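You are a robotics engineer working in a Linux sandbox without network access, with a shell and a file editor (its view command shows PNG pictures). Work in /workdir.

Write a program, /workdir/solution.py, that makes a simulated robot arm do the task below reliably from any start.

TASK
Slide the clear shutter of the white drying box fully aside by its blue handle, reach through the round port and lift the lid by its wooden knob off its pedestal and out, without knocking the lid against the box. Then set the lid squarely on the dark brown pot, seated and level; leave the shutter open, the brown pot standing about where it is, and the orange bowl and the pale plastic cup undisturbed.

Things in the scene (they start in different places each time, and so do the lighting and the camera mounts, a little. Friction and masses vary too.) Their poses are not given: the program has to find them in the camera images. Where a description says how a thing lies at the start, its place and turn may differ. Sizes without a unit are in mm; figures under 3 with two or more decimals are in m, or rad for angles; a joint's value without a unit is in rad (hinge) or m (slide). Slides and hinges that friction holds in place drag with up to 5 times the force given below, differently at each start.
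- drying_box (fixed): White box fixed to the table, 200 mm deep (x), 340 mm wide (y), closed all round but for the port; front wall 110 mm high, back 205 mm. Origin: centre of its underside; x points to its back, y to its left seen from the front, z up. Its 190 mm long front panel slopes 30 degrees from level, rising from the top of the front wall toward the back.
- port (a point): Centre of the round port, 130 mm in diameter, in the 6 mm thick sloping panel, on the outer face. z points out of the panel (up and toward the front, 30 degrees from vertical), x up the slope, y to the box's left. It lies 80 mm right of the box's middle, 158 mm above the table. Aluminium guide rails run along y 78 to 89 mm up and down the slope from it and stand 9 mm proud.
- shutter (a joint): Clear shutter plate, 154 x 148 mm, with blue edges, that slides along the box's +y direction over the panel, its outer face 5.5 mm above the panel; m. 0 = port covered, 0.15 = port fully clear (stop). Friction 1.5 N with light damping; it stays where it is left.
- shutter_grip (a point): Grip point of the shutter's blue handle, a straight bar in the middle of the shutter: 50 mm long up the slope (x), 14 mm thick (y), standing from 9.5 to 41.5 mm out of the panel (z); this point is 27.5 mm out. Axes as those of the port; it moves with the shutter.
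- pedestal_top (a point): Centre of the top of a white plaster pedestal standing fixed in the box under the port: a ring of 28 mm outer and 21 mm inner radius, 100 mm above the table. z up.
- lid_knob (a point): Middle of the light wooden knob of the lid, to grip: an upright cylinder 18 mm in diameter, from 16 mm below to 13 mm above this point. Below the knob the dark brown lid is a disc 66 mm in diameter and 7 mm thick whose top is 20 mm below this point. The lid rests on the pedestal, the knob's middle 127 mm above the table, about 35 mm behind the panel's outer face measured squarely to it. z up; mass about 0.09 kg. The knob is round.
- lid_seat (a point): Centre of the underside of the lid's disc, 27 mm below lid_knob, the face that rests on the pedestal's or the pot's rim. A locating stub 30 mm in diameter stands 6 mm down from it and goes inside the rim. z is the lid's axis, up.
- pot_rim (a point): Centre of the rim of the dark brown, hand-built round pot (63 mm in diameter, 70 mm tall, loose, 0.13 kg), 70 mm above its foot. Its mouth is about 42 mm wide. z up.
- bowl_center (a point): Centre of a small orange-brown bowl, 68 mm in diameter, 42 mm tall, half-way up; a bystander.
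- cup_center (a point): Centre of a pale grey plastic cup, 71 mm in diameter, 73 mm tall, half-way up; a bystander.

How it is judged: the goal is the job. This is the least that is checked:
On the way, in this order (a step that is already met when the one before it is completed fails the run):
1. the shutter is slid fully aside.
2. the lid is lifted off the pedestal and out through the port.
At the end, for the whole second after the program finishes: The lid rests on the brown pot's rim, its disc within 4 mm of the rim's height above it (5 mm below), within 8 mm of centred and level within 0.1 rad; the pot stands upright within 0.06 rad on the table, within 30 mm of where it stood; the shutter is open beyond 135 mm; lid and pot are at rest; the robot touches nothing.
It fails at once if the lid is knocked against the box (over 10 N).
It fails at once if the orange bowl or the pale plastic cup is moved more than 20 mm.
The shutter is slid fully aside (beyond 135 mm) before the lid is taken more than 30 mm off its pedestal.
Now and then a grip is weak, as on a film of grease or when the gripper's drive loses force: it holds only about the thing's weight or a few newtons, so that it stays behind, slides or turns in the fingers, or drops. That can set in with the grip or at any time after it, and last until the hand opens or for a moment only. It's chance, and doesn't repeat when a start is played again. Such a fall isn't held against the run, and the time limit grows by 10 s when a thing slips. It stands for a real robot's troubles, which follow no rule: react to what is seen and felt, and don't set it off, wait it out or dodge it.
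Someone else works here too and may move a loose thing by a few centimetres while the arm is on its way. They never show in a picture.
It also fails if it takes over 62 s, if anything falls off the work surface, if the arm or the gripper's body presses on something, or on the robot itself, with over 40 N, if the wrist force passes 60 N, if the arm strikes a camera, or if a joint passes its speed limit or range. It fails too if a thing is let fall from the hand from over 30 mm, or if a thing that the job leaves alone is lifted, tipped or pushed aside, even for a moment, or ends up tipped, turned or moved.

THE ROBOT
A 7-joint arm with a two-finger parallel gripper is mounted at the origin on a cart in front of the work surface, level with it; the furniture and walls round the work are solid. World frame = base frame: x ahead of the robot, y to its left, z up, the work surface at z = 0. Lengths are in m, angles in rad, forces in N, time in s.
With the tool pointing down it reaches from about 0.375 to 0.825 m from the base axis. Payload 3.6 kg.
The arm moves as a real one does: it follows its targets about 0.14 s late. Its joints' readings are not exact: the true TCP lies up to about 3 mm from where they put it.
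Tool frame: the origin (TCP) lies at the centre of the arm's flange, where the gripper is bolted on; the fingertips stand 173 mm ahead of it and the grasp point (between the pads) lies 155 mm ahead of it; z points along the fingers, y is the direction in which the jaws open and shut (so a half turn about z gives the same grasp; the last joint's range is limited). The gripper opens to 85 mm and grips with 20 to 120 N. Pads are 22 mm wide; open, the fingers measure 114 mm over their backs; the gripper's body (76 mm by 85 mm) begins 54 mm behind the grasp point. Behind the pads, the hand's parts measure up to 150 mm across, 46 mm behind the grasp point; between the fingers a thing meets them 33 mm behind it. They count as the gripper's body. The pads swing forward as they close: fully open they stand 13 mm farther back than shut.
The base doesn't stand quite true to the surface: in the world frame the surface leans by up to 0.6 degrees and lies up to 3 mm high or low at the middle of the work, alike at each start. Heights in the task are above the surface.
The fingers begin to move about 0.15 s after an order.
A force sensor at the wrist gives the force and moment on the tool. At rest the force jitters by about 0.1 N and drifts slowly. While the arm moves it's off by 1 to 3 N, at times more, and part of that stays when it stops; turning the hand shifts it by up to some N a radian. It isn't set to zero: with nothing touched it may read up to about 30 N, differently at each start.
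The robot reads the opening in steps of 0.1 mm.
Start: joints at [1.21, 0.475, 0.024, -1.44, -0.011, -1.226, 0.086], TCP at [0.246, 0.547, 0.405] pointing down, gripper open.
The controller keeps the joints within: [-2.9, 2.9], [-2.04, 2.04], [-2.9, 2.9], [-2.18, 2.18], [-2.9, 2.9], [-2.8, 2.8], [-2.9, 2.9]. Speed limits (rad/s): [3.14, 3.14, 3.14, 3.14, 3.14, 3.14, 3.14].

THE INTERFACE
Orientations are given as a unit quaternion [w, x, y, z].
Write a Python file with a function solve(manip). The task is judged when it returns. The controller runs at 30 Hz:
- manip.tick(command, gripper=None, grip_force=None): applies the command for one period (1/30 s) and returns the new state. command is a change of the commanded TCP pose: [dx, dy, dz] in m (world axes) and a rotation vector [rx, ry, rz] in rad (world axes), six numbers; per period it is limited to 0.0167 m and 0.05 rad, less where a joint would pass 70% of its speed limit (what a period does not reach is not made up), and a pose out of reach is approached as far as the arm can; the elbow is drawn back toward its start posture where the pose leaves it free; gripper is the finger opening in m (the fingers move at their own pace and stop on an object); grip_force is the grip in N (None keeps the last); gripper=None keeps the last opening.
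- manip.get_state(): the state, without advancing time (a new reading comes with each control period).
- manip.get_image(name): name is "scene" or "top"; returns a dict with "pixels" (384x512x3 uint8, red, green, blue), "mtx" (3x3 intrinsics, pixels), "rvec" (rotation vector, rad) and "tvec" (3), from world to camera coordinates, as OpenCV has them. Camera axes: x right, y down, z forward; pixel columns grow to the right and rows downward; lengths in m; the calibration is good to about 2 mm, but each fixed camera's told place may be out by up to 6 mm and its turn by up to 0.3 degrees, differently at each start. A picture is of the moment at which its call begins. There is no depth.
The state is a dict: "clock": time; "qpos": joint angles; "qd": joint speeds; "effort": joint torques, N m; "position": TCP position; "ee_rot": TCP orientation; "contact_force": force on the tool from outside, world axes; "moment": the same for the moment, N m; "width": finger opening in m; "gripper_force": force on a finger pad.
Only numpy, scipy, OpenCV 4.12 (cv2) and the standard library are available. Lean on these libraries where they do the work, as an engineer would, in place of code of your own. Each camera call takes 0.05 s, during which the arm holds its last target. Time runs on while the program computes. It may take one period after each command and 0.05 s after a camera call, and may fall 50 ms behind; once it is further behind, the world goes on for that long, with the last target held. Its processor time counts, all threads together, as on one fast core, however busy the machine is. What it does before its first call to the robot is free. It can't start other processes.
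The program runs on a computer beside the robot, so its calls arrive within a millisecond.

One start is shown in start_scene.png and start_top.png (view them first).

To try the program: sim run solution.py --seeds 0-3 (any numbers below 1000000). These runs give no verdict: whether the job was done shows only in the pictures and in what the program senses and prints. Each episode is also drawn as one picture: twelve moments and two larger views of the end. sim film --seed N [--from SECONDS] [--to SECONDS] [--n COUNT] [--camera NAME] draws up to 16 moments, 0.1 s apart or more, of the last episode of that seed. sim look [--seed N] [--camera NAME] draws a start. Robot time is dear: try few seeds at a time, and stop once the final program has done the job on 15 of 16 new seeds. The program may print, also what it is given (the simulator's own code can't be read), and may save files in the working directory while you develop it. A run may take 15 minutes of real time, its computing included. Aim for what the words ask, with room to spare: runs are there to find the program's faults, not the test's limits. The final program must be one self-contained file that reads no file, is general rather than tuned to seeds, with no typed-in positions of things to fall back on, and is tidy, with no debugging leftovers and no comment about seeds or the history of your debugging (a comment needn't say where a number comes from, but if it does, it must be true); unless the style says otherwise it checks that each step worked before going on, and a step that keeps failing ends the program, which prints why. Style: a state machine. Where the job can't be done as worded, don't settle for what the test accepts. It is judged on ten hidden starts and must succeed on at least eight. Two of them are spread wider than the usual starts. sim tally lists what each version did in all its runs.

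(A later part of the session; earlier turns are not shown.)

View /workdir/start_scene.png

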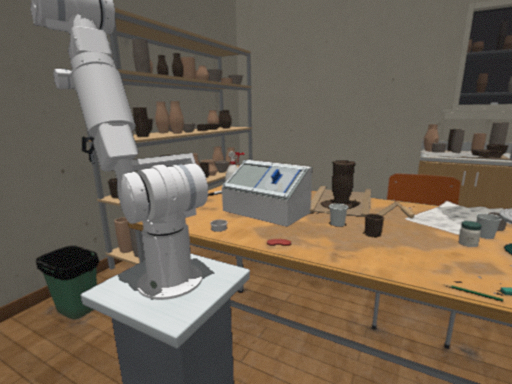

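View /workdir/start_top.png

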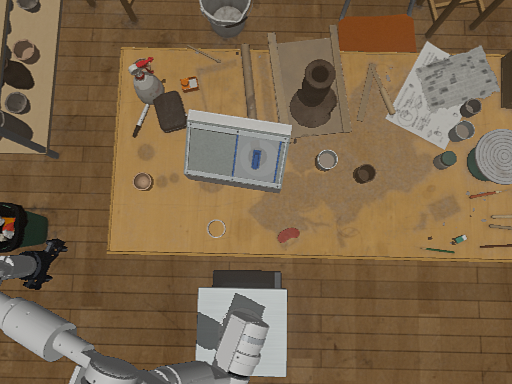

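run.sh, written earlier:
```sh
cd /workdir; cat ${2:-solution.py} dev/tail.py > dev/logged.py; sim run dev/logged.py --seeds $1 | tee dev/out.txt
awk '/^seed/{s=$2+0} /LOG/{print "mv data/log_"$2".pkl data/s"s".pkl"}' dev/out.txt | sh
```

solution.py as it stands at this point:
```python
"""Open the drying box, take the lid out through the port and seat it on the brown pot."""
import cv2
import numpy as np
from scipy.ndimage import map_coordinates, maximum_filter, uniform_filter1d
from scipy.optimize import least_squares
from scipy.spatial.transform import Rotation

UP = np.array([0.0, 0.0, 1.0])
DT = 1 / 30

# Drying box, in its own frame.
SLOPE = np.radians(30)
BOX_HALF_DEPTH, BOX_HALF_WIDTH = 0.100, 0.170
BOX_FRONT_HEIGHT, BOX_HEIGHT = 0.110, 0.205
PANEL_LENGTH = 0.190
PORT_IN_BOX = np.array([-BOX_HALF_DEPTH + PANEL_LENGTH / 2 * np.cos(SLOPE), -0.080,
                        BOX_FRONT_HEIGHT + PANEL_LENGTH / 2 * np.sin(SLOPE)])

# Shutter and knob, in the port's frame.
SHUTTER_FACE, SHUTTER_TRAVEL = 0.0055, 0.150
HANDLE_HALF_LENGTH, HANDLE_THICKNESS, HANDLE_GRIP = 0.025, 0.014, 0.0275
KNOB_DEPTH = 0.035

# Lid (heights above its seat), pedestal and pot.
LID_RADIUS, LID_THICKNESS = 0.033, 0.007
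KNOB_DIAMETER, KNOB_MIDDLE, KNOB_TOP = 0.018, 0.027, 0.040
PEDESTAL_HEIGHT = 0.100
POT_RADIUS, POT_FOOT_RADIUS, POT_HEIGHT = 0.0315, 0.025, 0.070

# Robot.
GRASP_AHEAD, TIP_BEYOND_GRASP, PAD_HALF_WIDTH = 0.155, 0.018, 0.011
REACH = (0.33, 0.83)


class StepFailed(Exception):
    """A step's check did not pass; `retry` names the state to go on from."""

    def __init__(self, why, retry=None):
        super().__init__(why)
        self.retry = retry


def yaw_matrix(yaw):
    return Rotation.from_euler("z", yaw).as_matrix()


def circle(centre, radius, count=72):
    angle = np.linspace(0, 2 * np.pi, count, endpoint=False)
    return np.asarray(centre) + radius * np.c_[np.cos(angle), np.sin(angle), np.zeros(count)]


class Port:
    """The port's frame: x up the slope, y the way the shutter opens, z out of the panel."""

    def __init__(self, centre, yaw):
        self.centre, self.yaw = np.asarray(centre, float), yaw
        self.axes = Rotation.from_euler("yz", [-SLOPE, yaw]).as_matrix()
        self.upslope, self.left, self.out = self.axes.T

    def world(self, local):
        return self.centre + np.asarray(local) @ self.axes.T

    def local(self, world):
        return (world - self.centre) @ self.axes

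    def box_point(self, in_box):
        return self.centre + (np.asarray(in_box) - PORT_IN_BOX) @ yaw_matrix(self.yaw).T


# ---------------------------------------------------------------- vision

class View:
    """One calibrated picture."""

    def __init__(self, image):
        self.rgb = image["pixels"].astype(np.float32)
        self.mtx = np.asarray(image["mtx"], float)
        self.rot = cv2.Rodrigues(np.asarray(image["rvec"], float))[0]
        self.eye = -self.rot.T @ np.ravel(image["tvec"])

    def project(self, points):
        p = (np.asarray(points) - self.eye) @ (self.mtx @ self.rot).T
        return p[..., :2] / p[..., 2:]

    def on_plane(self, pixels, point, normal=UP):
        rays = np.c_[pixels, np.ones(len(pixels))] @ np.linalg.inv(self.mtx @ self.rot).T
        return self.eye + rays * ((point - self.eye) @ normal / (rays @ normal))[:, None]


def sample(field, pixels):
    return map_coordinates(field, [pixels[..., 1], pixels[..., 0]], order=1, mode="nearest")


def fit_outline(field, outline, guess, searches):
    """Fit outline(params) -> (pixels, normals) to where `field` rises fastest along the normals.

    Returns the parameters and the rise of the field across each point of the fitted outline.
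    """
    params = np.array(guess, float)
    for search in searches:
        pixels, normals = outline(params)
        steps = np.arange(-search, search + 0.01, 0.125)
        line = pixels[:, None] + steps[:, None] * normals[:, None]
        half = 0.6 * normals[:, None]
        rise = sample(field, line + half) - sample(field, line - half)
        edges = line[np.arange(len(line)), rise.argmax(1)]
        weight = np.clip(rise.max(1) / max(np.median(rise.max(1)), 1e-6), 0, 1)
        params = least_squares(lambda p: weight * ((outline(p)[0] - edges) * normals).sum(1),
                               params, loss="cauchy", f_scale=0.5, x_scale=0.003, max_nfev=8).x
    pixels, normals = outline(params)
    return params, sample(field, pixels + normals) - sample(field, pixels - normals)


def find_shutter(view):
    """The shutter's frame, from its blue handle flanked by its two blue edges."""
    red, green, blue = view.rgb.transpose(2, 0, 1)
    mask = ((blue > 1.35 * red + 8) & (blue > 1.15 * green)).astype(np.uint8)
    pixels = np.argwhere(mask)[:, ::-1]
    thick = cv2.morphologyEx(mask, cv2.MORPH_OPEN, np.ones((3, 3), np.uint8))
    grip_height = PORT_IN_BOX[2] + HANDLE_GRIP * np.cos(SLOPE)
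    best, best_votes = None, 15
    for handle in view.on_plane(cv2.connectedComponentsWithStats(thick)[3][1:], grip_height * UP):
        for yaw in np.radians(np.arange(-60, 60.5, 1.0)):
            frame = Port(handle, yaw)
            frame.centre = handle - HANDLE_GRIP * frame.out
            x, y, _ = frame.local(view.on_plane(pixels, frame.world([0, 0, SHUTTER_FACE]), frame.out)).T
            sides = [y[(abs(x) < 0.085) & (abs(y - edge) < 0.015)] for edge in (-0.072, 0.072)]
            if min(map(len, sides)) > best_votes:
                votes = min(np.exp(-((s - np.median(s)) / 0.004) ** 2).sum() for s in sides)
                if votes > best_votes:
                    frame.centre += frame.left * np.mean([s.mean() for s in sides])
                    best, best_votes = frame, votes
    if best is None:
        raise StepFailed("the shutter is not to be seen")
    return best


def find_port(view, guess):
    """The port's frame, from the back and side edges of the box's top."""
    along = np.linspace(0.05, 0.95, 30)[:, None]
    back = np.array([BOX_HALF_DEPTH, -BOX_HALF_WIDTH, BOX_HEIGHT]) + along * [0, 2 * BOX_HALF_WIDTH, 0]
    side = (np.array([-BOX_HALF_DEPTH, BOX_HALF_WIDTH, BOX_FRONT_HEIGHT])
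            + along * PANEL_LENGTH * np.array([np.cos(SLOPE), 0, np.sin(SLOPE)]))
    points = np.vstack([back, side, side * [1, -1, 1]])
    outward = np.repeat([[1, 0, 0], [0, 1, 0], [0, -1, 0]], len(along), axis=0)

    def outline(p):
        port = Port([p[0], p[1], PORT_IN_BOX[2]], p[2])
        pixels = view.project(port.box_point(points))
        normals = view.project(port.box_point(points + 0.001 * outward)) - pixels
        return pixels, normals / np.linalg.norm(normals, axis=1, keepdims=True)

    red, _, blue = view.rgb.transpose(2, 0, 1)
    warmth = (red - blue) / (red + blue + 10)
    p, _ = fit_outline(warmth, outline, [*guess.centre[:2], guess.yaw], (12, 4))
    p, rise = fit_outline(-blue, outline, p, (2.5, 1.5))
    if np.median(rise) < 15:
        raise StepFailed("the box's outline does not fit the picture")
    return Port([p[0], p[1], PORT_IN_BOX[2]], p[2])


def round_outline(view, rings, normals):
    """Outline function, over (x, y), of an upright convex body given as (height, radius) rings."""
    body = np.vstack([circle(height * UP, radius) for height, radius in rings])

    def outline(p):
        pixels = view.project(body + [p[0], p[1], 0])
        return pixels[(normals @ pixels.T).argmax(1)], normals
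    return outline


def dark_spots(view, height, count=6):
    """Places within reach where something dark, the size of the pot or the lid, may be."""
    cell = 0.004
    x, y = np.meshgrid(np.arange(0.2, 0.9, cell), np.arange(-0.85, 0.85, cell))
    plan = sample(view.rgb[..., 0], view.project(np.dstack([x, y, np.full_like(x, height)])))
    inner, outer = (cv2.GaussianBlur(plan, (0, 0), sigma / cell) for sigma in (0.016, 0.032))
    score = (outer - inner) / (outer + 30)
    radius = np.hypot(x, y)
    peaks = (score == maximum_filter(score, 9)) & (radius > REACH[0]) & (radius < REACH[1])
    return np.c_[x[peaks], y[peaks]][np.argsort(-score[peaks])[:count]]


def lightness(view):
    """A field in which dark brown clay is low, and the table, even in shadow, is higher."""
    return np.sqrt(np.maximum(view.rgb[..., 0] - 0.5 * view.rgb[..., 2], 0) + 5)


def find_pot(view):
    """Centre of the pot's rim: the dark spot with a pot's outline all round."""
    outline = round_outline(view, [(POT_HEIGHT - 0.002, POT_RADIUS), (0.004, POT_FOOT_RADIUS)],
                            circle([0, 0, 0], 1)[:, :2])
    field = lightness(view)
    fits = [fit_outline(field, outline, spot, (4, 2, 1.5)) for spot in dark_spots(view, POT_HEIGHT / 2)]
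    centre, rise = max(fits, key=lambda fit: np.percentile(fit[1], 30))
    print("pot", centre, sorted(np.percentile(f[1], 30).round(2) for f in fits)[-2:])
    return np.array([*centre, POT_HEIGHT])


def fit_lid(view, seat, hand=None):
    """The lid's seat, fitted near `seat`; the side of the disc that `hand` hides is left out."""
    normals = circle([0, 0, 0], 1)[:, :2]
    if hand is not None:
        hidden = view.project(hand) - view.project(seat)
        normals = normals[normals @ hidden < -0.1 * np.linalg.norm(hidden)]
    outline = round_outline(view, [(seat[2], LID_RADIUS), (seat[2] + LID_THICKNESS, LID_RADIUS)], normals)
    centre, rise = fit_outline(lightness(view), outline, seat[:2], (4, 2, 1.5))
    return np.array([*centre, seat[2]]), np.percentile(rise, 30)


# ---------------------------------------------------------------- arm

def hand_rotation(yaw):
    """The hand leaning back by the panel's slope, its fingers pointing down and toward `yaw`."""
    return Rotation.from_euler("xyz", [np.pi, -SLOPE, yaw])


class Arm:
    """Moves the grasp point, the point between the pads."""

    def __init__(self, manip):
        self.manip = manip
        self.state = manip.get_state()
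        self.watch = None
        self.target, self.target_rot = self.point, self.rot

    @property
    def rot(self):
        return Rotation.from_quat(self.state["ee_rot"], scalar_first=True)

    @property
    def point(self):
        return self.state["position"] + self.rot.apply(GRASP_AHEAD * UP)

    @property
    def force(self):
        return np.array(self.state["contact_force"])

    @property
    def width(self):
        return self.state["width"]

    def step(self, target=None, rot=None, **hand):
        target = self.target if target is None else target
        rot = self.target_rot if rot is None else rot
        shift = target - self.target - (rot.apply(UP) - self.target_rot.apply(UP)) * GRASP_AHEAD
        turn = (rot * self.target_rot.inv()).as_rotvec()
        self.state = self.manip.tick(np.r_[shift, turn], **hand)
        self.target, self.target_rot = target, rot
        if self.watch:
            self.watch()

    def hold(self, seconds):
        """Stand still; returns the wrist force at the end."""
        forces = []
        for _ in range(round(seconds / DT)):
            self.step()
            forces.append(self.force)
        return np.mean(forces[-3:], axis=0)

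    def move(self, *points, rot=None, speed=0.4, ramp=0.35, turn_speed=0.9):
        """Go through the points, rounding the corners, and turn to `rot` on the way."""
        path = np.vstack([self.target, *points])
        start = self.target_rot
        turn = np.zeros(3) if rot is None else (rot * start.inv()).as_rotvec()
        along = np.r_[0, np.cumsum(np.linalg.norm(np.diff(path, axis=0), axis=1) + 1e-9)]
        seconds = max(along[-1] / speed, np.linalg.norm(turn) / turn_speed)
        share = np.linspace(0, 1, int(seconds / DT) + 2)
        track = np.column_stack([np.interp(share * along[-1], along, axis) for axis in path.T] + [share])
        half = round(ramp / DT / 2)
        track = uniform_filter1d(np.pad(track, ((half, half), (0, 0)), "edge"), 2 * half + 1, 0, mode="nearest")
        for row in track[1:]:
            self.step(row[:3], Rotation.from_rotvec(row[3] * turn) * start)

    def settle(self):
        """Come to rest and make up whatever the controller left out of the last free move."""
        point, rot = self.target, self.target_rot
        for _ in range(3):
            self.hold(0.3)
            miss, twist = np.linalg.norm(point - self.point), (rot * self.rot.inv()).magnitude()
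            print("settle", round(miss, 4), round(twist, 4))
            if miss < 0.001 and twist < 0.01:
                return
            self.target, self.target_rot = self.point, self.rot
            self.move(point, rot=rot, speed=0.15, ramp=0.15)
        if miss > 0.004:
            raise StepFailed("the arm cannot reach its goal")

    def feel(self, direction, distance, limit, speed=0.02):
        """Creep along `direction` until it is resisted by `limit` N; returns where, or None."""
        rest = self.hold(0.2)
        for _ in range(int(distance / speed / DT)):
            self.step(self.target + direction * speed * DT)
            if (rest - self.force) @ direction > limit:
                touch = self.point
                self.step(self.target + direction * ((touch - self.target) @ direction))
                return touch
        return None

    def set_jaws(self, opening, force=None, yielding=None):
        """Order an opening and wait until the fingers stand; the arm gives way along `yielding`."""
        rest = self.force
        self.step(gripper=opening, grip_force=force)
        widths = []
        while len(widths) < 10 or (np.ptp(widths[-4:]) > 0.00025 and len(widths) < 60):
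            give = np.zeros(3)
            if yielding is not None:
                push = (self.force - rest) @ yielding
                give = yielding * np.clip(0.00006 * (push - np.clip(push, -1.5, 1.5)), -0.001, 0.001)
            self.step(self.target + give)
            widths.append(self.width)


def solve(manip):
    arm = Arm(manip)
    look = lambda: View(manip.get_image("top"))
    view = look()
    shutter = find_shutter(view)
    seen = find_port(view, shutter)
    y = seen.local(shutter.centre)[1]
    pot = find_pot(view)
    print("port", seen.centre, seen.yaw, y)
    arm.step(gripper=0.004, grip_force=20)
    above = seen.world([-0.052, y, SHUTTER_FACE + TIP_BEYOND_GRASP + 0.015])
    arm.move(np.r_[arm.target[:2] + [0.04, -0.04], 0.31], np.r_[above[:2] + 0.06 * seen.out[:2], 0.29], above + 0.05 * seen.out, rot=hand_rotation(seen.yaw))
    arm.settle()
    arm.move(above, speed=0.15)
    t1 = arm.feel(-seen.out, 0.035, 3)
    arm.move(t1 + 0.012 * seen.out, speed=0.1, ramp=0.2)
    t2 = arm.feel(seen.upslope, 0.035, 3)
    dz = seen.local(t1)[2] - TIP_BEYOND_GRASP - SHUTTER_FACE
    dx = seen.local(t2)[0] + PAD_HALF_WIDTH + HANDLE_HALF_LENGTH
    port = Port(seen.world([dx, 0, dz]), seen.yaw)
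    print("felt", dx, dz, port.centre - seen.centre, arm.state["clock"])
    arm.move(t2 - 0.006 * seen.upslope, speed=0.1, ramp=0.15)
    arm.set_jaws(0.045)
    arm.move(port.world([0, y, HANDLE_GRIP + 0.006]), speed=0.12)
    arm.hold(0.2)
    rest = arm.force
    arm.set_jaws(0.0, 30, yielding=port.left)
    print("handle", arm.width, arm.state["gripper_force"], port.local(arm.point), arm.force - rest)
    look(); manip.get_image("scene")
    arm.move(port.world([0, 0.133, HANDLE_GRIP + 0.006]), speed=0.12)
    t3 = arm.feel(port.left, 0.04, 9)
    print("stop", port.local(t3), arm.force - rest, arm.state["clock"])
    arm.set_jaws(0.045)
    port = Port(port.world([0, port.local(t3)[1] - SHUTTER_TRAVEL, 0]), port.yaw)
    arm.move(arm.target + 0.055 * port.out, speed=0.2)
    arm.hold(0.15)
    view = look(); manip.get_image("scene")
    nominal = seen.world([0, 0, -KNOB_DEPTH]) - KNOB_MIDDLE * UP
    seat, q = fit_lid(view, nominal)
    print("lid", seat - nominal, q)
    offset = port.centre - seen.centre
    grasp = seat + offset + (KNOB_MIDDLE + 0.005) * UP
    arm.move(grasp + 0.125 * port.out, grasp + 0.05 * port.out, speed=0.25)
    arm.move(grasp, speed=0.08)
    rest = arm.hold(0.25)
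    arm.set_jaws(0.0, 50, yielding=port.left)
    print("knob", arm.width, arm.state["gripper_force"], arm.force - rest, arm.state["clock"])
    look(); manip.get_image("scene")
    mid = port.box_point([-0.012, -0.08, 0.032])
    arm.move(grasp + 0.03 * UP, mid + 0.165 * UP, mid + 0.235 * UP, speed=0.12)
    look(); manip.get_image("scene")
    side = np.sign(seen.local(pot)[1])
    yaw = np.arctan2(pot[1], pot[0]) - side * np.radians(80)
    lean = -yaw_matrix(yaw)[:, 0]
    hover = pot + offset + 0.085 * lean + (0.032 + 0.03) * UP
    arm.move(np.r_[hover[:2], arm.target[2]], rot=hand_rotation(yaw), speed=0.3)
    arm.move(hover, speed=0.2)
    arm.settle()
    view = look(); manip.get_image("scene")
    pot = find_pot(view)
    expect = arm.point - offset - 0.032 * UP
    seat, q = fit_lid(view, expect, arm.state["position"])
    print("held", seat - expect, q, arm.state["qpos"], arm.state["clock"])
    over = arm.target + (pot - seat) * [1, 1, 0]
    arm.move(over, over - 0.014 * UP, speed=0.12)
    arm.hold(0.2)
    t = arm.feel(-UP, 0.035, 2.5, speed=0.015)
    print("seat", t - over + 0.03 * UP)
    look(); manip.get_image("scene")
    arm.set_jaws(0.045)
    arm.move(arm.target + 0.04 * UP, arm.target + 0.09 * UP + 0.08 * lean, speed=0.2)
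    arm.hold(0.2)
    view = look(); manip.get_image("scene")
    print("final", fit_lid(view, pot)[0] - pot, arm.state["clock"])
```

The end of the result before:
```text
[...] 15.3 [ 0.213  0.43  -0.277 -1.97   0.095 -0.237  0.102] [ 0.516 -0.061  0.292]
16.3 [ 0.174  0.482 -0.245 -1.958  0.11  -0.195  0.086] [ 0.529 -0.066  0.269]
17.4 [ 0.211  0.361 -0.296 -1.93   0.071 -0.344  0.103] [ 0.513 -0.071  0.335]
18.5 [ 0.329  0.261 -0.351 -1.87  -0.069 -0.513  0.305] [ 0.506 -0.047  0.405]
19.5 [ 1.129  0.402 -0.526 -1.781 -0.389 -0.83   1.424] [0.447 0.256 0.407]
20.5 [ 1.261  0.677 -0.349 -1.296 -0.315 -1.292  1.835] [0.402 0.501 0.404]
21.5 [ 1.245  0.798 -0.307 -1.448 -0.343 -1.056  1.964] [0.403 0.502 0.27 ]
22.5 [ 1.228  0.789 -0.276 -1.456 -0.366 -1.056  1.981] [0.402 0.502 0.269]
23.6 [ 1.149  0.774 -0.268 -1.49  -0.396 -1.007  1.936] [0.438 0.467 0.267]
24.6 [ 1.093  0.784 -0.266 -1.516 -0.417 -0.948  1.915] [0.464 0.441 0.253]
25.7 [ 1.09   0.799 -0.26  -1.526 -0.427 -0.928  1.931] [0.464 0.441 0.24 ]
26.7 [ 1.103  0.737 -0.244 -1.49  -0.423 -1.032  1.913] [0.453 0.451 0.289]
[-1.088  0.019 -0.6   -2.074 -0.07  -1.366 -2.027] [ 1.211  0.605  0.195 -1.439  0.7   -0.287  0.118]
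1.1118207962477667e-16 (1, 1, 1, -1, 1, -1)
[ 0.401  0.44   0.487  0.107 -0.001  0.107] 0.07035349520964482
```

```bash
cd /workdir; python3 - <<'E'
s=open('solution.py').read()
s=s[:s.index('def round_outline')]
s=s.replace('''REACH = (0.33, 0.83)
''','''REACH = (0.30, 0.83)

# How the job is done.
JAWS_APART = 0.042
GRIP_HEIGHT = KNOB_MIDDLE + 0.005   # of the grasp point over the lid's seat; keeps the tips off the disc
TRAVEL_HEIGHT = 0.270               # of the grasp point; a held lid clears the whole box
HOVER_HEIGHT = 0.105                # of the lid's seat, while it is compared with the pot
CENTRED = 0.0055
MAX_FAILURES = 3
''')
s=s.replace('''

# ---------------------------------------------------------------- vision''','''
    def box_gap(self, points):
        """Level distance from the points to the box."""
        xy = ((points - self.box_point([0, 0, 0])) @ yaw_matrix(self.yaw))[..., :2]
        return np.linalg.norm(np.maximum(abs(xy) - [BOX_HALF_DEPTH, BOX_HALF_WIDTH], 0), axis=-1)


# ---------------------------------------------------------------- vision''')
s+='''def shutter_opening(view, port):
    """How far the shutter is open, from its trailing blue edge."""
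    pixels = np.argwhere(blue_mask(view))[:, ::-1]
    x, y, _ = port.local(view.on_plane(pixels, port.world([0, 0, SHUTTER_FACE]), port.out)).T
    y = np.sort(y[(abs(x) < 0.085) & (y > -0.09) & (y < 0.25)])
    if len(y) < 20:
        raise StepFailed("the shutter's edge is not to be seen")
    return np.median(y[abs(y - y[8]) < 0.007]) + SHUTTER_EDGE


def round_outline(view, rings, normals):
    """Outline function, over (x, y), of an upright convex body given as (height, radius) rings."""
    body = np.vstack([circle(height * UP, radius) for height, radius in rings])

    def outline(p):
        pixels = view.project(body + [p[0], p[1], 0])
        return pixels[(normals @ pixels.T).argmax(1)], normals
    return outline


def dark_spots(view, height, count=6):
    """Places within reach where something dark, the size of the pot or the lid, may be."""
    cell = 0.004
    x, y = np.meshgrid(np.arange(0.2, 0.9, cell), np.arange(-0.85, 0.85, cell))
    plan = sample(view.rgb[..., 0], view.project(np.dstack([x, y, np.full_like(x, height)])))
    plan = cv2.morphologyEx(plan, cv2.MORPH_OPEN, np.ones((7, 7), np.uint8))  # wipes out the light knob
    inner, outer = (cv2.GaussianBlur(plan, (0, 0), sigma / cell) for sigma in (0.016, 0.032))
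    score = (outer - inner) / (outer + 30)
    radius = np.hypot(x, y)
    peaks = (score == maximum_filter(score, 9)) & (radius > REACH[0]) & (radius < REACH[1])
    return np.c_[x[peaks], y[peaks]][np.argsort(-score[peaks])[:count]]


def has_knob(view, seat):
    """Whether light wood shows where the knob of a lid on `seat` would be."""
    wood = view.rgb[..., 0] - view.rgb[..., 2]
    knob = sample(wood, view.project(circle(seat + KNOB_TOP * UP, 0.004, 8))).mean()
    disc = np.median(sample(wood, view.project(circle(seat + LID_THICKNESS * UP, 0.024))))
    print("   dbg knob", seat, knob.round(), disc.round())
    return knob > 42 and knob > 1.6 * disc


def find_pot(view):
    """Centre of the rim of the dark spot that has a pot's outline and no knob."""
    outline = round_outline(view, [(POT_HEIGHT - 0.002, POT_RADIUS), (0.004, POT_FOOT_RADIUS)], ALL_ROUND)
    fits = [fit_outline(view.lightness, outline, spot, (4, 2, 1.5)) for spot in dark_spots(view, POT_HEIGHT / 2)]
    for centre, contrast in sorted(fits, key=lambda fit: -fit[1]):
        print("   dbg pot", centre, contrast)
        if contrast > MIN_CONTRAST and not has_knob(view, np.r_[centre, POT_HEIGHT / 2]):
            return np.r_[centre, POT_HEIGHT]
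    raise StepFailed("the pot is not to be seen")


def fit_lid(view, seat, ignore=None):
    """The lid's seat, fitted near `seat`, or None; the side that faces `ignore` is left out."""
    normals = ALL_ROUND
    if ignore is not None:
        normals = normals[normals @ (view.project(ignore) - view.project(seat)) < 0]
    outline = round_outline(view, [(seat[2], LID_RADIUS), (seat[2] + LID_THICKNESS, LID_RADIUS)], normals)
    centre, contrast = fit_outline(view.lightness, outline, seat[:2], (5, 3, 1.5))
    print("   dbg lid", seat, centre - seat[:2], contrast)
    return np.r_[centre, seat[2]] if contrast > MIN_CONTRAST else None


def find_lid(view, port, pot):
    """The seat of the lid where it stands knob up on the pedestal, the pot or the table, or None."""
    places = [(port.world([0, 0, -KNOB_DEPTH]) - KNOB_MIDDLE * UP, None), (pot, pot * LEVEL)]
    places += [(np.r_[spot, PEDESTAL_HEIGHT], None) for spot in dark_spots(view, PEDESTAL_HEIGHT)
               if np.linalg.norm(spot - port.centre[:2]) < 0.06]
    places += [(np.r_[spot, STUB_HEIGHT], None) for spot in dark_spots(view, STUB_HEIGHT)
               if port.box_gap(np.r_[spot, 0]) > 0 and np.linalg.norm(spot - pot[:2]) > 0.05]
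    for place, ignore in places:
        seat = fit_lid(view, place, ignore)
        if seat is not None and has_knob(view, seat):
            return seat
    return None


def clutter(view, points):
    """How busy the picture is at the points; low on bare table."""
    return sample(view.edges, view.project(points)).mean()


# ---------------------------------------------------------------- arm

def hand_rotation(yaw):
    """The hand leaning back by the panel's slope, its fingers pointing down and toward `yaw`."""
    return Rotation.from_euler("xyz", [np.pi, -SLOPE, yaw])


def heading(yaw):
    return np.array([np.cos(yaw), np.sin(yaw), 0.0])


class Arm:
    """Moves the grasp point, the point between the pads."""

    def __init__(self, manip):
        self.manip = manip
        self.state = manip.get_state()
        self.target, self.target_rot = self.point, self.rot
        self.holding = False

    @property
    def rot(self):
        return Rotation.from_quat(np.roll(self.state["ee_rot"], -1))

    @property
    def point(self):
        return self.state["position"] + self.rot.apply(GRASP_AHEAD * UP)

    @property
    def force(self):
        return np.array(self.state["contact_force"])

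    @property
    def width(self):
        return self.state["width"]

    def step(self, target=None, rot=None, **jaws):
        """One control period."""
        target = self.target if target is None else target
        rot = self.target_rot if rot is None else rot
        shift = target - self.target - (rot.apply(UP) - self.target_rot.apply(UP)) * GRASP_AHEAD
        turn = (rot * self.target_rot.inv()).as_rotvec()
        self.state = self.manip.tick(np.r_[shift, turn], **jaws)
        self.target, self.target_rot = target, rot
        if self.holding and self.width < KNOB_DIAMETER / 2:
            self.holding = False
            raise StepFailed("the lid slipped out of the fingers", State.RECOVER_LID)

    def hold(self, seconds):
        """Stand still; returns the wrist force at the end."""
        forces = []
        for _ in range(round(seconds / DT)):
            self.step()
            forces.append(self.force)
        return np.mean(forces[-3:], axis=0)

    def move(self, *points, rot=None, speed=0.35, ramp=0.35, bump=20.0):
        """Go through the points, rounding corners and turning to `rot`; back off from a bump."""
        path = np.vstack([self.target, *points])
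        start = self.target_rot
        turn = np.zeros(3) if rot is None else (rot * start.inv()).as_rotvec()
        along = np.r_[0, np.cumsum(np.linalg.norm(np.diff(path, axis=0), axis=1) + 1e-9)]
        seconds = max(along[-1] / speed, np.linalg.norm(turn) / TURN_SPEED)
        share = np.linspace(0, 1, int(seconds / DT) + 2)
        track = np.column_stack([np.interp(share * along[-1], along, axis) for axis in path.T] + [share])
        half = round(ramp / DT / 2)
        track = uniform_filter1d(np.pad(track, ((half, half), (0, 0)), "edge"), 2 * half + 1, 0, mode="nearest")
        poses = [(row[:3], Rotation.from_rotvec(row[3] * turn) * start) for row in track]
        forces = []
        for index, pose in enumerate(poses):
            travel = pose[0] - self.point
            self.step(*pose)
            forces.append(self.force)
            if (forces[max(index - 20, 0)] - self.force) @ travel > bump * np.linalg.norm(travel):
                for back in poses[max(index - 10, 0):index][::-2]:
                    self.step(*back)
                raise StepFailed("the hand bumped into something")

    def settle(self):
        """Wait until the arm is on its target, making up what the controller left out of a move."""
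        point, rot = self.target, self.target_rot
        for _ in range(2):
            self.hold(0.25)
            for _ in range(round(0.8 / DT)):
                if np.linalg.norm(point - self.point) < 0.0015:
                    break
                self.step()
            if np.linalg.norm(point - self.point) < 0.004 and (rot * self.rot.inv()).magnitude() < 0.03:
                return
            print("   dbg resync", point - self.point)
            self.target, self.target_rot = self.point, self.rot
            self.move(point, rot=rot, speed=0.1)
        raise StepFailed("the arm does not reach its target")

    def feel(self, direction, distance, speed, limit=2.5):
        """Creep along `direction` until something stops the hand; returns where, or None."""
        rest = self.hold(0.2)
        for _ in range(int(distance / speed / DT)):
            before = self.point
            self.step(self.target + direction * speed * DT)
            push = (rest - self.force) @ direction
            slowed = (self.point - before) @ direction < 0.6 * speed * DT
            if push > (limit if slowed else 2 * limit):
                touch = self.point
                self.step(self.target + direction * ((touch - self.target) @ direction))
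                return touch
        return None

    def drag(self, direction, distance, give):
        """Drag what is held about `distance` to its stop, yielding along `give`; returns where."""
        rest, trail, speed = self.unloaded, [self.point], 0.0
        while (self.target - trail[0]) @ direction < distance + 0.03:
            left = distance - (self.target - trail[0]) @ direction
            speed = min(speed + 0.01, np.clip(3 * left, 0.025, 0.1))
            ease = np.clip(0.00001 * (self.force - rest) @ give, -0.0003, 0.0003)
            self.step(self.target + direction * speed * DT + give * ease)
            trail.append(self.point)
            stalled = len(trail) > 20 and (trail[-1] - trail[-7]) @ direction < 0.0004
            if stalled or (rest - self.force) @ direction > 25:
                break
        stop = self.point
        self.move(self.target + direction * ((stop - self.target) @ direction + 0.002), ramp=0.1, bump=np.inf)
        return stop

    def set_jaws(self, opening, force=None):
        """Order an opening and wait until the fingers stand."""
        self.holding = False
        self.unloaded = self.force
        self.step(gripper=opening, grip_force=force)
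        widths = []
        while len(widths) < 10 or (np.ptp(widths[-4:]) > 0.00025 and len(widths) < 60):
            self.step()
            widths.append(self.width)


# ---------------------------------------------------------------- the job

class Job:
    """The state machine: one method per state, which returns the next state or raises StepFailed.

    `port`, `pot` and `lid` are where the camera puts things; adding `offset`, which is found by
    touch, gives where the arm has to go for them.
    """

    def __init__(self, manip):
        self.manip = manip
        self.arm = Arm(manip)
        self.home = self.arm.point
        self.overview = self.port = self.pot = self.lid = None
        self.opening = 0.0
        self.offset = np.zeros(3)
        self.hang = GRIP_HEIGHT     # of the held lid's seat below the grasp point
        self.seated = None          # grasp point at which the held lid sits on the pot

    def run(self):
        state, failures = State.SURVEY, Counter()
        while state is not State.DONE:
            print("   dbg %.1f" % self.arm.state["clock"], state.name, self.arm.width, round(self.arm.state["gripper_force"]))
            try:
                state = getattr(self, state.name.lower())()
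            except StepFailed as failure:
                failures[state] += 1
                print(f"{self.arm.state['clock']:.1f} s, {state.name}: {failure}")
                if failures[state] >= MAX_FAILURES:
                    print(f"Giving up: {state.name} failed {MAX_FAILURES} times.")
                    return
                state = failure.retry or AFTER_FAILURE.get(state, state)
        print(f"{self.arm.state['clock']:.1f} s: the shutter is open and the lid is on the pot.")

    def look(self):
        return View(self.manip.get_image("top"))

    def at_port(self, x, y, z):
        return self.port.world([x, y, z]) + self.offset

    def withdraw(self):
        """Back the empty hand out along its fingers, from the box or from a thing on the table."""
        arm = self.arm
        if self.port.box_gap(arm.target) == 0:
            distance = STAND_OFF - self.port.local(arm.target - self.offset)[2]
        else:
            distance = (0.17 - arm.target[2]) / np.cos(SLOPE)
        if distance > 0.002:
            arm.move(arm.target - arm.target_rot.apply(UP) * distance, speed=0.2)

    def travel(self, goal, yaw, speed=0.35):
        """Go to `goal`, over the box if it is in the way."""
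        start = self.arm.target
        height = max(start[2], goal[2])
        if self.port.box_gap(np.linspace(start, goal, 20)).min() < BOX_CLEARANCE:
            height = TRAVEL_HEIGHT
        self.arm.move(np.r_[start[:2], height], np.r_[goal[:2], height], goal, rot=hand_rotation(yaw), speed=speed)

    def pot_yaw(self):
        """Leans the hand sideways, away from the box: it stays in reach and leaves the lid in view."""
        side = np.sign(self.port.local(self.pot)[1] + PORT_IN_BOX[1])
        return np.arctan2(self.pot[1], self.pot[0]) - side * np.radians(80)

    def grip_yaw(self):
        """The direction from which the hand has most room to take the lid."""
        if self.port.box_gap(self.lid) == 0:
            return self.port.yaw
        if self.lid[2] == POT_HEIGHT:
            return self.pot_yaw()

        def cost(yaw):
            hand = self.lid + HAND_SHAPE @ yaw_matrix(yaw).T
            wrist = np.linalg.norm((self.lid - 0.13 * heading(yaw))[:2])
            crowding = np.maximum(0.015 - self.port.box_gap(hand), 0).sum() + max(0.40 - wrist, 0)
            return clutter(self.overview, hand) + 1000 * crowding
        return min(np.arctan2(self.lid[1], self.lid[0]) + np.radians(np.arange(-90, 91, 15)), key=cost)

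    def survey(self):
        self.overview = view = self.look()
        self.port = find_port(view, find_shutter(view))
        self.opening = shutter_opening(view, self.port)
        self.pot = find_pot(view)
        print("   dbg port", self.port.centre, self.port.yaw, self.opening)
        return State.FEEL_HANDLE

    def feel_handle(self):
        """Touch the shutter's face and the handle's upper end to learn the camera's error."""
        arm, port = self.arm, self.port
        beside, on_face = HANDLE_HALF_LENGTH + PAD_HALF_WIDTH, SHUTTER_FACE + TIP_BEYOND_GRASP
        self.withdraw()
        arm.step(gripper=0.006, grip_force=20)
        self.travel(self.at_port(beside + 0.016, self.opening, STAND_OFF), port.yaw, speed=0.4)
        arm.settle()
        arm.move(self.at_port(beside + 0.016, self.opening, on_face + 0.012), speed=0.15, bump=10)
        face = arm.feel(-port.out, 0.028, 0.010)
        if face is None:
            raise StepFailed("the shutter's face was not felt")
        arm.move(arm.target + 0.012 * port.out, speed=0.1, ramp=0.15)
        end = arm.feel(-port.upslope, 0.036, 0.018)
        if end is None:
            raise StepFailed("the handle was not felt")
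        arm.move(arm.target + 0.004 * port.upslope, speed=0.1, ramp=0.15)
        self.offset = port.axes @ [port.local(end)[0] - beside, 0, port.local(face)[2] - on_face]
        return State.GRIP_HANDLE

    def grip_handle(self):
        arm = self.arm
        arm.set_jaws(JAWS_APART)
        if self.port.local(arm.target)[2] > STAND_OFF - 0.02:
            arm.move(self.at_port(0, self.opening, STAND_OFF), speed=0.2)
        arm.move(self.at_port(0, self.opening, HANDLE_GRIP + 0.006), speed=0.12, bump=10)
        arm.settle()
        arm.set_jaws(0.0, 20)
        if abs(arm.width - HANDLE_THICKNESS) > 0.005:
            raise StepFailed("the handle is not between the fingers")
        return State.SLIDE_SHUTTER

    def slide_shutter(self):
        port = self.port
        stop = self.arm.drag(port.left, SHUTTER_TRAVEL - self.opening, port.out)
        error = port.local(stop - self.offset)[1] - SHUTTER_TRAVEL
        if abs(error) > 0.02:
            raise StepFailed("the shutter's stop was not felt where it should be")
        self.offset = self.offset + error * port.left
        print("   dbg offset", self.offset)
        return State.CHECK_SHUTTER

    def check_shutter(self):
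        self.arm.set_jaws(JAWS_APART)
        self.withdraw()
        view = self.look()
        self.opening = shutter_opening(view, self.port)
        print("   dbg opening", self.opening)
        if self.opening < SHUTTER_TRAVEL - 0.007:
            raise StepFailed(f"the shutter is only {self.opening * 1000:.0f} mm open", State.GRIP_HANDLE)
        return State.LOCATE_LID

    def locate_lid(self):
        self.lid = find_lid(self.look(), self.port, self.pot)
        if self.lid is None:
            self.travel(self.home, np.arctan2(self.home[1], self.home[0]), speed=0.45)
            self.arm.hold(0.2)
            self.lid = find_lid(self.look(), self.port, self.pot)
        if self.lid is None:
            raise StepFailed("the lid is nowhere to be seen standing knob up")
        return State.GRIP_LID

    def grip_lid(self):
        arm, yaw = self.arm, self.grip_yaw()
        grasp = self.lid + self.offset + GRIP_HEIGHT * UP
        back = -hand_rotation(yaw).apply(UP)
        if self.port.box_gap(np.array([arm.target, grasp])).max() == 0:
            arm.move(grasp + (KNOB_DEPTH + STAND_OFF) * back, grasp + 0.05 * back, speed=0.25)
        else:
            self.travel(grasp + 0.12 * back, yaw)
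            arm.move(grasp + 0.05 * back, speed=0.25)
        arm.move(grasp, speed=0.07, bump=8)
        arm.settle()
        arm.set_jaws(0.0, 50)
        if abs(arm.width - KNOB_DIAMETER) > 0.005:
            raise StepFailed("the knob is not between the fingers")
        arm.holding, self.hang = True, GRIP_HEIGHT
        return State.LIFT_LID

    def lift_lid(self):
        """Straight up off what it stands on; in the box, on through the middle of the port."""
        arm = self.arm
        if self.port.box_gap(self.lid) == 0:
            middle = self.at_port(0, 0, -0.006) * LEVEL
            arm.move(arm.target + 0.02 * UP, middle + (0.15 + self.hang) * UP, middle + TRAVEL_HEIGHT * UP,
                     speed=0.12, bump=7)
        else:
            arm.move(np.r_[arm.target[:2], HOVER_HEIGHT + self.hang], speed=0.12)
        return State.AIM

    def aim(self):
        """Hold the lid over bare table beside the pot, and measure the two in one picture."""
        arm, yaw = self.arm, self.pot_yaw()

        def cost(seat):
            area = np.vstack([circle(seat * [1, 1, z], r, 24) for r in (0.02, 0.035, 0.05) for z in (0, 1)])
            crowding = max(BOX_CLEARANCE - self.port.box_gap(seat), 0) + max(0.40 - np.linalg.norm(seat[:2]), 0)
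            return clutter(self.overview, area) + 1000 * crowding
        spots = [np.r_[self.pot[:2], HOVER_HEIGHT] - 0.095 * heading(yaw + turn)
                 for turn in np.radians([-90, -65, -40, 0, 40, 65, 90])]
        self.travel(min(spots, key=cost) + self.offset + self.hang * UP, yaw, speed=0.3)
        arm.settle()
        view = self.look()
        before, self.pot = self.pot, find_pot(view)
        if np.linalg.norm(self.pot - before) > 0.012:
            raise StepFailed("the pot has been moved")
        seat = fit_lid(view, arm.point - self.offset - self.hang * UP, ignore=arm.state["position"])
        if seat is None:
            raise StepFailed("the lid is not to be seen in the hand")
        self.seated = arm.point + self.pot - seat
        return State.SEAT_LID

    def seat_lid(self):
        arm = self.arm
        over = np.r_[self.seated[:2], arm.target[2]]
        arm.move(over, self.seated + 0.02 * UP, speed=0.12, bump=7)
        arm.settle()
        touch = arm.feel(-UP, 0.034, 0.014)
        print("   dbg touch", None if touch is None else touch - self.seated)
        if touch is None:
            arm.move(over, speed=0.1)
            raise StepFailed("the pot's rim was not felt")
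        early = touch[2] - self.seated[2]
        if early > 0.005:
            self.hang += early
            arm.move(over + early * UP, speed=0.1)
            raise StepFailed("the lid touched too early: it hangs lower, or its stub met the rim")
        return State.RELEASE_LID

    def release_lid(self):
        arm = self.arm
        arm.set_jaws(JAWS_APART)
        arm.move(arm.target + 0.045 * UP, arm.target + 0.08 * UP - 0.06 * heading(self.pot_yaw()), speed=0.2)
        arm.hold(0.2)
        return State.CHECK_LID

    def check_lid(self):
        view = self.look()
        seat = fit_lid(view, self.pot, ignore=self.pot * LEVEL)
        if seat is None or not has_knob(view, seat) or np.linalg.norm(seat - self.pot) > CENTRED:
            raise StepFailed("the lid does not sit squarely on the pot", State.LOCATE_LID)
        return State.DONE

    def recover_lid(self):
        self.arm.set_jaws(JAWS_APART)
        self.withdraw()
        self.arm.hold(0.3)
        return State.LOCATE_LID


def solve(manip):
    Job(manip).run()
'''
s=s.replace('''import cv2
''','''from collections import Counter
from enum import Enum
from functools import cached_property

import cv2
''')
s=s.replace('''DT = 1 / 30
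''','''LEVEL = np.array([1.0, 1.0, 0.0])
ALL_ROUND = np.array([[np.cos(a), np.sin(a)] for a in np.radians(np.arange(0, 360, 5))])
DT = 1 / 30
''')
s=s.replace("SHUTTER_FACE, SHUTTER_TRAVEL = 0.0055, 0.150","SHUTTER_FACE, SHUTTER_EDGE, SHUTTER_TRAVEL = 0.0055, 0.072, 0.150").replace("(-0.072, 0.072)","(-SHUTTER_EDGE, SHUTTER_EDGE)")
s=s.replace("LID_RADIUS, LID_THICKNESS = 0.033, 0.007","LID_RADIUS, LID_THICKNESS, STUB_HEIGHT = 0.033, 0.007, 0.006")
s=s.replace('''REACH = (0.30, 0.83)
''','''REACH = (0.30, 0.83)
# The low parts of the leaning hand, from the seat of the lid it grips; x is where the fingers point.
HAND_SHAPE = np.array([[x, y, 0.06] for x in np.linspace(-0.11, 0.01, 9) for y in np.linspace(-0.07, 0.07, 11)])
''')
s=s.replace('''CENTRED = 0.0055
MAX_FAILURES = 3
''','''STAND_OFF = 0.088                   # of the grasp point out of the panel; the tips clear the handle
BOX_CLEARANCE = 0.085               # of the grasp point beside the box
TURN_SPEED = 0.9
MIN_CONTRAST = 0.7                  # in lightness, across the outline of the pot or the lid
CENTRED = 0.006
MAX_FAILURES = 3

State = Enum("State", "SURVEY FEEL_HANDLE GRIP_HANDLE SLIDE_SHUTTER CHECK_SHUTTER LOCATE_LID GRIP_LID "
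                      "LIFT_LID AIM SEAT_LID RELEASE_LID CHECK_LID RECOVER_LID DONE")

# Where to go on after a failure that names no state; the other states are simply tried again.
AFTER_FAILURE = {
    State.GRIP_HANDLE: State.CHECK_SHUTTER,
    State.SLIDE_SHUTTER: State.CHECK_SHUTTER,
    State.GRIP_LID: State.RECOVER_LID,
    State.SEAT_LID: State.AIM,
}
''')
s=s.replace('''    def project(self, points):''','''    @cached_property
    def lightness(self):
        """Low on dark brown clay; higher on the table and the box, even in shadow."""
        return np.sqrt(np.maximum(self.rgb @ np.float32([0.5, 0.6, -0.5]), 0) + 5)

    @cached_property
    def edges(self):
        return cv2.morphologyEx(self.rgb, cv2.MORPH_GRADIENT, np.ones((5, 5), np.uint8)).max(2)

    def project(self, points):''')
s=s.replace("and the rise of the field across each point of the fitted outline.","and the contrast: the rise that is found across most of the fitted outline.")
s=s.replace("    return params, sample(field, pixels + normals) - sample(field, pixels - normals)","    return params, np.percentile(sample(field, pixels + normals) - sample(field, pixels - normals), 30)")
s=s.replace("p, rise = fit_outline(-blue","p, contrast = fit_outline(-blue").replace("if np.median(rise) < 15:","print('   dbg box', contrast)\n    if contrast < 8:")
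s=s.replace('''def find_shutter(view):''','''def blue_mask(view):
    red, green, blue = view.rgb.transpose(2, 0, 1)
    return ((blue > 1.35 * red + 8) & (blue > 1.15 * green) & (blue > 45)).astype(np.uint8)


def find_shutter(view):''').replace('''    red, green, blue = view.rgb.transpose(2, 0, 1)
    mask = ((blue > 1.35 * red + 8) & (blue > 1.15 * green)).astype(np.uint8)
''','''    mask = blue_mask(view)
''')
open('solution.py','w').write(s)
E
time sh dev/run.sh 2-5
```

```text
seed 2: ran (30.05 s)
  peaks (forces smoothed over 0.04 s; joint_speed as a share of its limit): {'wrist_N': 28.04, 'joint_speed': 0.7}
  printed:
    LOG 00454215
       dbg 0.0 SURVEY 0.085455 0
       dbg box 45.458305
       dbg pot [ 0.431  -0.2406] 2.15387
       dbg knob [ 0.431  -0.2406  0.035 ] 22.0 15.0
       dbg port [ 0.5651 -0.0832  0.1575] -0.16519736646054364 0.012420026975106697
       dbg 0.0 FEEL_HANDLE 0.085455 0
       dbg 7.6 GRIP_HANDLE 0.00594 0
       dbg 10.4 SLIDE_SHUTTER 0.013635 24
       dbg offset [-0.0053 -0.0008  0.0008]
       dbg 13.2 CHECK_SHUTTER 0.013770000000000001 31
       dbg opening 0.15228349914460554
       dbg 14.4 LOCATE_LID 0.041985 0
       dbg lid [ 0.5824 -0.0861  0.1002] [0.0018 0.0063] 2.5045831
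       dbg knob [ 0.5842 -0.0798  0.1002] 86.0 24.0
       dbg 14.4 GRIP_LID 0.041985 0
       dbg 18.4 LIFT_LID 0.0162 49
       dbg 20.0 AIM 0.0162 49
       dbg resync [-0.0051 -0.0036 -0.001 ]
       dbg pot [ 0.431  -0.2406] 2.1244493
       dbg knob [ 0.431  -0.2406  0.035 ] 23.0 15.0
       dbg lid [ 0.3375 -0.2591  0.1055] [-0.0001  0.0018] 4.830555
       dbg 23.6 SEAT_LID 0.0162 49
       dbg touch [-0.0001 -0.0005  0.0007]
       dbg 27.1 RELEASE_LID 0.0162 50
       dbg 28.7 CHECK_LID 0.041985 0
       dbg lid [ 0.431  -0.2406  0.07  ] [0.0006 0.0003] 2.6602712
       dbg knob [ 0.4316 -0.2402  0.07  ] 86.0 23.0
    28.7 s: the shutter is open and the lid is on the pot.
seed 3: ran (29.72 s)
  peaks (forces smoothed over 0.04 s; joint_speed as a share of its limit): {'wrist_N': 31.5, 'joint_speed': 0.65}
  printed:
    LOG 05547807
       dbg 0.0 SURVEY 0.085455 0
       dbg box 45.59293
       dbg pot [0.5758 0.3086] 4.4765515
       dbg knob [0.5758 0.3086 0.035 ] 26.0 11.0
       dbg port [ 0.5653 -0.0976  0.1575] 0.03384670156239198 0.011696063841748754
       dbg 0.0 FEEL_HANDLE 0.085455 0
       dbg 7.7 GRIP_HANDLE 0.00594 0
       dbg 10.4 SLIDE_SHUTTER 0.013635 24
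       dbg offset [-0.0008  0.0043  0.0006]
       dbg 13.5 CHECK_SHUTTER 0.013635 33
       dbg opening 0.1515736883696211
       dbg 14.7 LOCATE_LID 0.041985 0
       dbg lid [ 0.5828 -0.097   0.1002] [-0.0098 -0.0001] 4.357758
       dbg knob [ 0.573  -0.0971  0.1002] 82.0 22.0
       dbg 14.7 GRIP_LID 0.041985 0
       dbg 18.7 LIFT_LID 0.0162 49
       dbg 20.2 AIM 0.0162 49
       dbg pot [0.5759 0.3088] 4.403397
       dbg knob [0.5759 0.3088 0.035 ] 26.0 12.0
       dbg lid [0.5185 0.3831 0.1054] [-0.0017 -0.0005] 2.1154368
       dbg 23.1 SEAT_LID 0.0162 49
       dbg touch [ 0.0008 -0.      0.0028]
       dbg 26.7 RELEASE_LID 0.0162 49
       dbg 28.4 CHECK_LID 0.041985 0
       dbg lid [0.5759 0.3088 0.07  ] [ 0.0001 -0.0017] 4.578205
       dbg knob [0.5759 0.307  0.07  ] 83.0 22.0
    28.4 s: the shutter is open and the lid is on the pot.
seed 4: ran (29.78 s)
  peaks (forces smoothed over 0.04 s; joint_speed as a share of its limit): {'wrist_N': 23.07, 'joint_speed': 0.48}
  printed:
    LOG 13766004
       dbg 0.0 SURVEY 0.085455 0
       dbg box 45.844856
       dbg pot [0.4722 0.3638] 5.213324
       dbg knob [0.4722 0.3638 0.035 ] 27.0 10.0
       dbg port [ 0.5932 -0.0647  0.1575] -0.17428834509761737 0.011876995401430807
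       dbg 0.0 FEEL_HANDLE 0.085455 0
       dbg 7.6 GRIP_HANDLE 0.00594 0
       dbg 10.4 SLIDE_SHUTTER 0.013770000000000001 24
       dbg offset [ 0.0072 -0.0023  0.0009]
       dbg 13.2 CHECK_SHUTTER 0.013770000000000001 33
       dbg opening 0.1507032708045396
       dbg 14.3 LOCATE_LID 0.041985 0
       dbg lid [ 0.6104 -0.0677  0.1002] [ 0.0018 -0.002 ] 3.2105114
       dbg knob [ 0.6122 -0.0697  0.1002] 72.0 26.0
       dbg 14.3 GRIP_LID 0.041985 0
       dbg 18.4 LIFT_LID 0.0162 49
       dbg 19.9 AIM 0.0162 49
       dbg pot [0.4722 0.3639] 5.1979966
       dbg knob [0.4722 0.3639 0.035 ] 28.0 11.0
       dbg lid [0.3785 0.3677 0.1058] [ 0.002  -0.0002] 3.7481627
       dbg 23.1 SEAT_LID 0.0162 49
       dbg touch [0.0009 0.     0.0034]
       dbg 26.8 RELEASE_LID 0.0162 50
       dbg 28.4 CHECK_LID 0.041985 0
       dbg lid [0.4722 0.3639 0.07  ] [ 0.0003 -0.0028] 5.070408
       dbg knob [0.4725 0.3612 0.07  ] 73.0 26.0
    28.4 s: the shutter is open and the lid is on the pot.
seed 5: ran (29.45 s)
  peaks (forces smoothed over 0.04 s; joint_speed as a share of its limit): {'wrist_N': 26.08, 'joint_speed': 0.62}
  printed:
    LOG 02741996
       dbg 0.0 SURVEY 0.085455 0
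       dbg box 38.903465
       dbg pot [ 0.3739 -0.2654] 4.672008
       dbg knob [ 0.3739 -0.2654  0.035 ] 32.0 15.0
       dbg port [ 0.5963 -0.0446  0.1575] -0.09121482345838137 0.01162544959959734
       dbg 0.0 FEEL_HANDLE 0.085455 0
       dbg 7.5 GRIP_HANDLE 0.00594 0
       dbg 10.3 SLIDE_SHUTTER 0.013635 23
       dbg offset [ 0.0021 -0.001   0.0009]
       dbg 12.8 CHECK_SHUTTER 0.013635 30
       dbg opening 0.1504562263239348
       dbg 14.0 LOCATE_LID 0.041985 0
       dbg lid [ 0.6137 -0.0462  0.1002] [-0.0093 -0.001 ] 2.7623663
       dbg knob [ 0.6044 -0.0472  0.1002] 73.0 28.0
       dbg 14.0 GRIP_LID 0.041985 0
       dbg 18.0 LIFT_LID 0.0162 49
       dbg 19.6 AIM 0.0162 49
       dbg pot [ 0.3735 -0.2663] 3.6472583
       dbg knob [ 0.3735 -0.2663  0.035 ] 18.0 11.0
       dbg lid [ 0.4416 -0.3323  0.1057] [-0.0007  0.0017] 2.5118215
       dbg 22.5 SEAT_LID 0.016065 49
       dbg touch [0.001  0.0004 0.0046]
       dbg 26.5 RELEASE_LID 0.016065 50
       dbg 28.1 CHECK_LID 0.041985 0
       dbg lid [ 0.3735 -0.2663  0.07  ] [0.0017 0.0009] 4.241658
       dbg knob [ 0.3752 -0.2654  0.07  ] 74.0 27.0
    28.1 s: the shutter is open and the lid is on the pot.
seed 2 drawn, picture: /workdir/pics/film_8_2.png
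seed 3 drawn, picture: /workdir/pics/film_8_3.png
seed 4 drawn, picture: /workdir/pics/film_8_4.png
seed 5 drawn, picture: /workdir/pics/film_8_5.png
4 run

real	1m1.615s
user	0m0.052s
sys	0m0.019s
```

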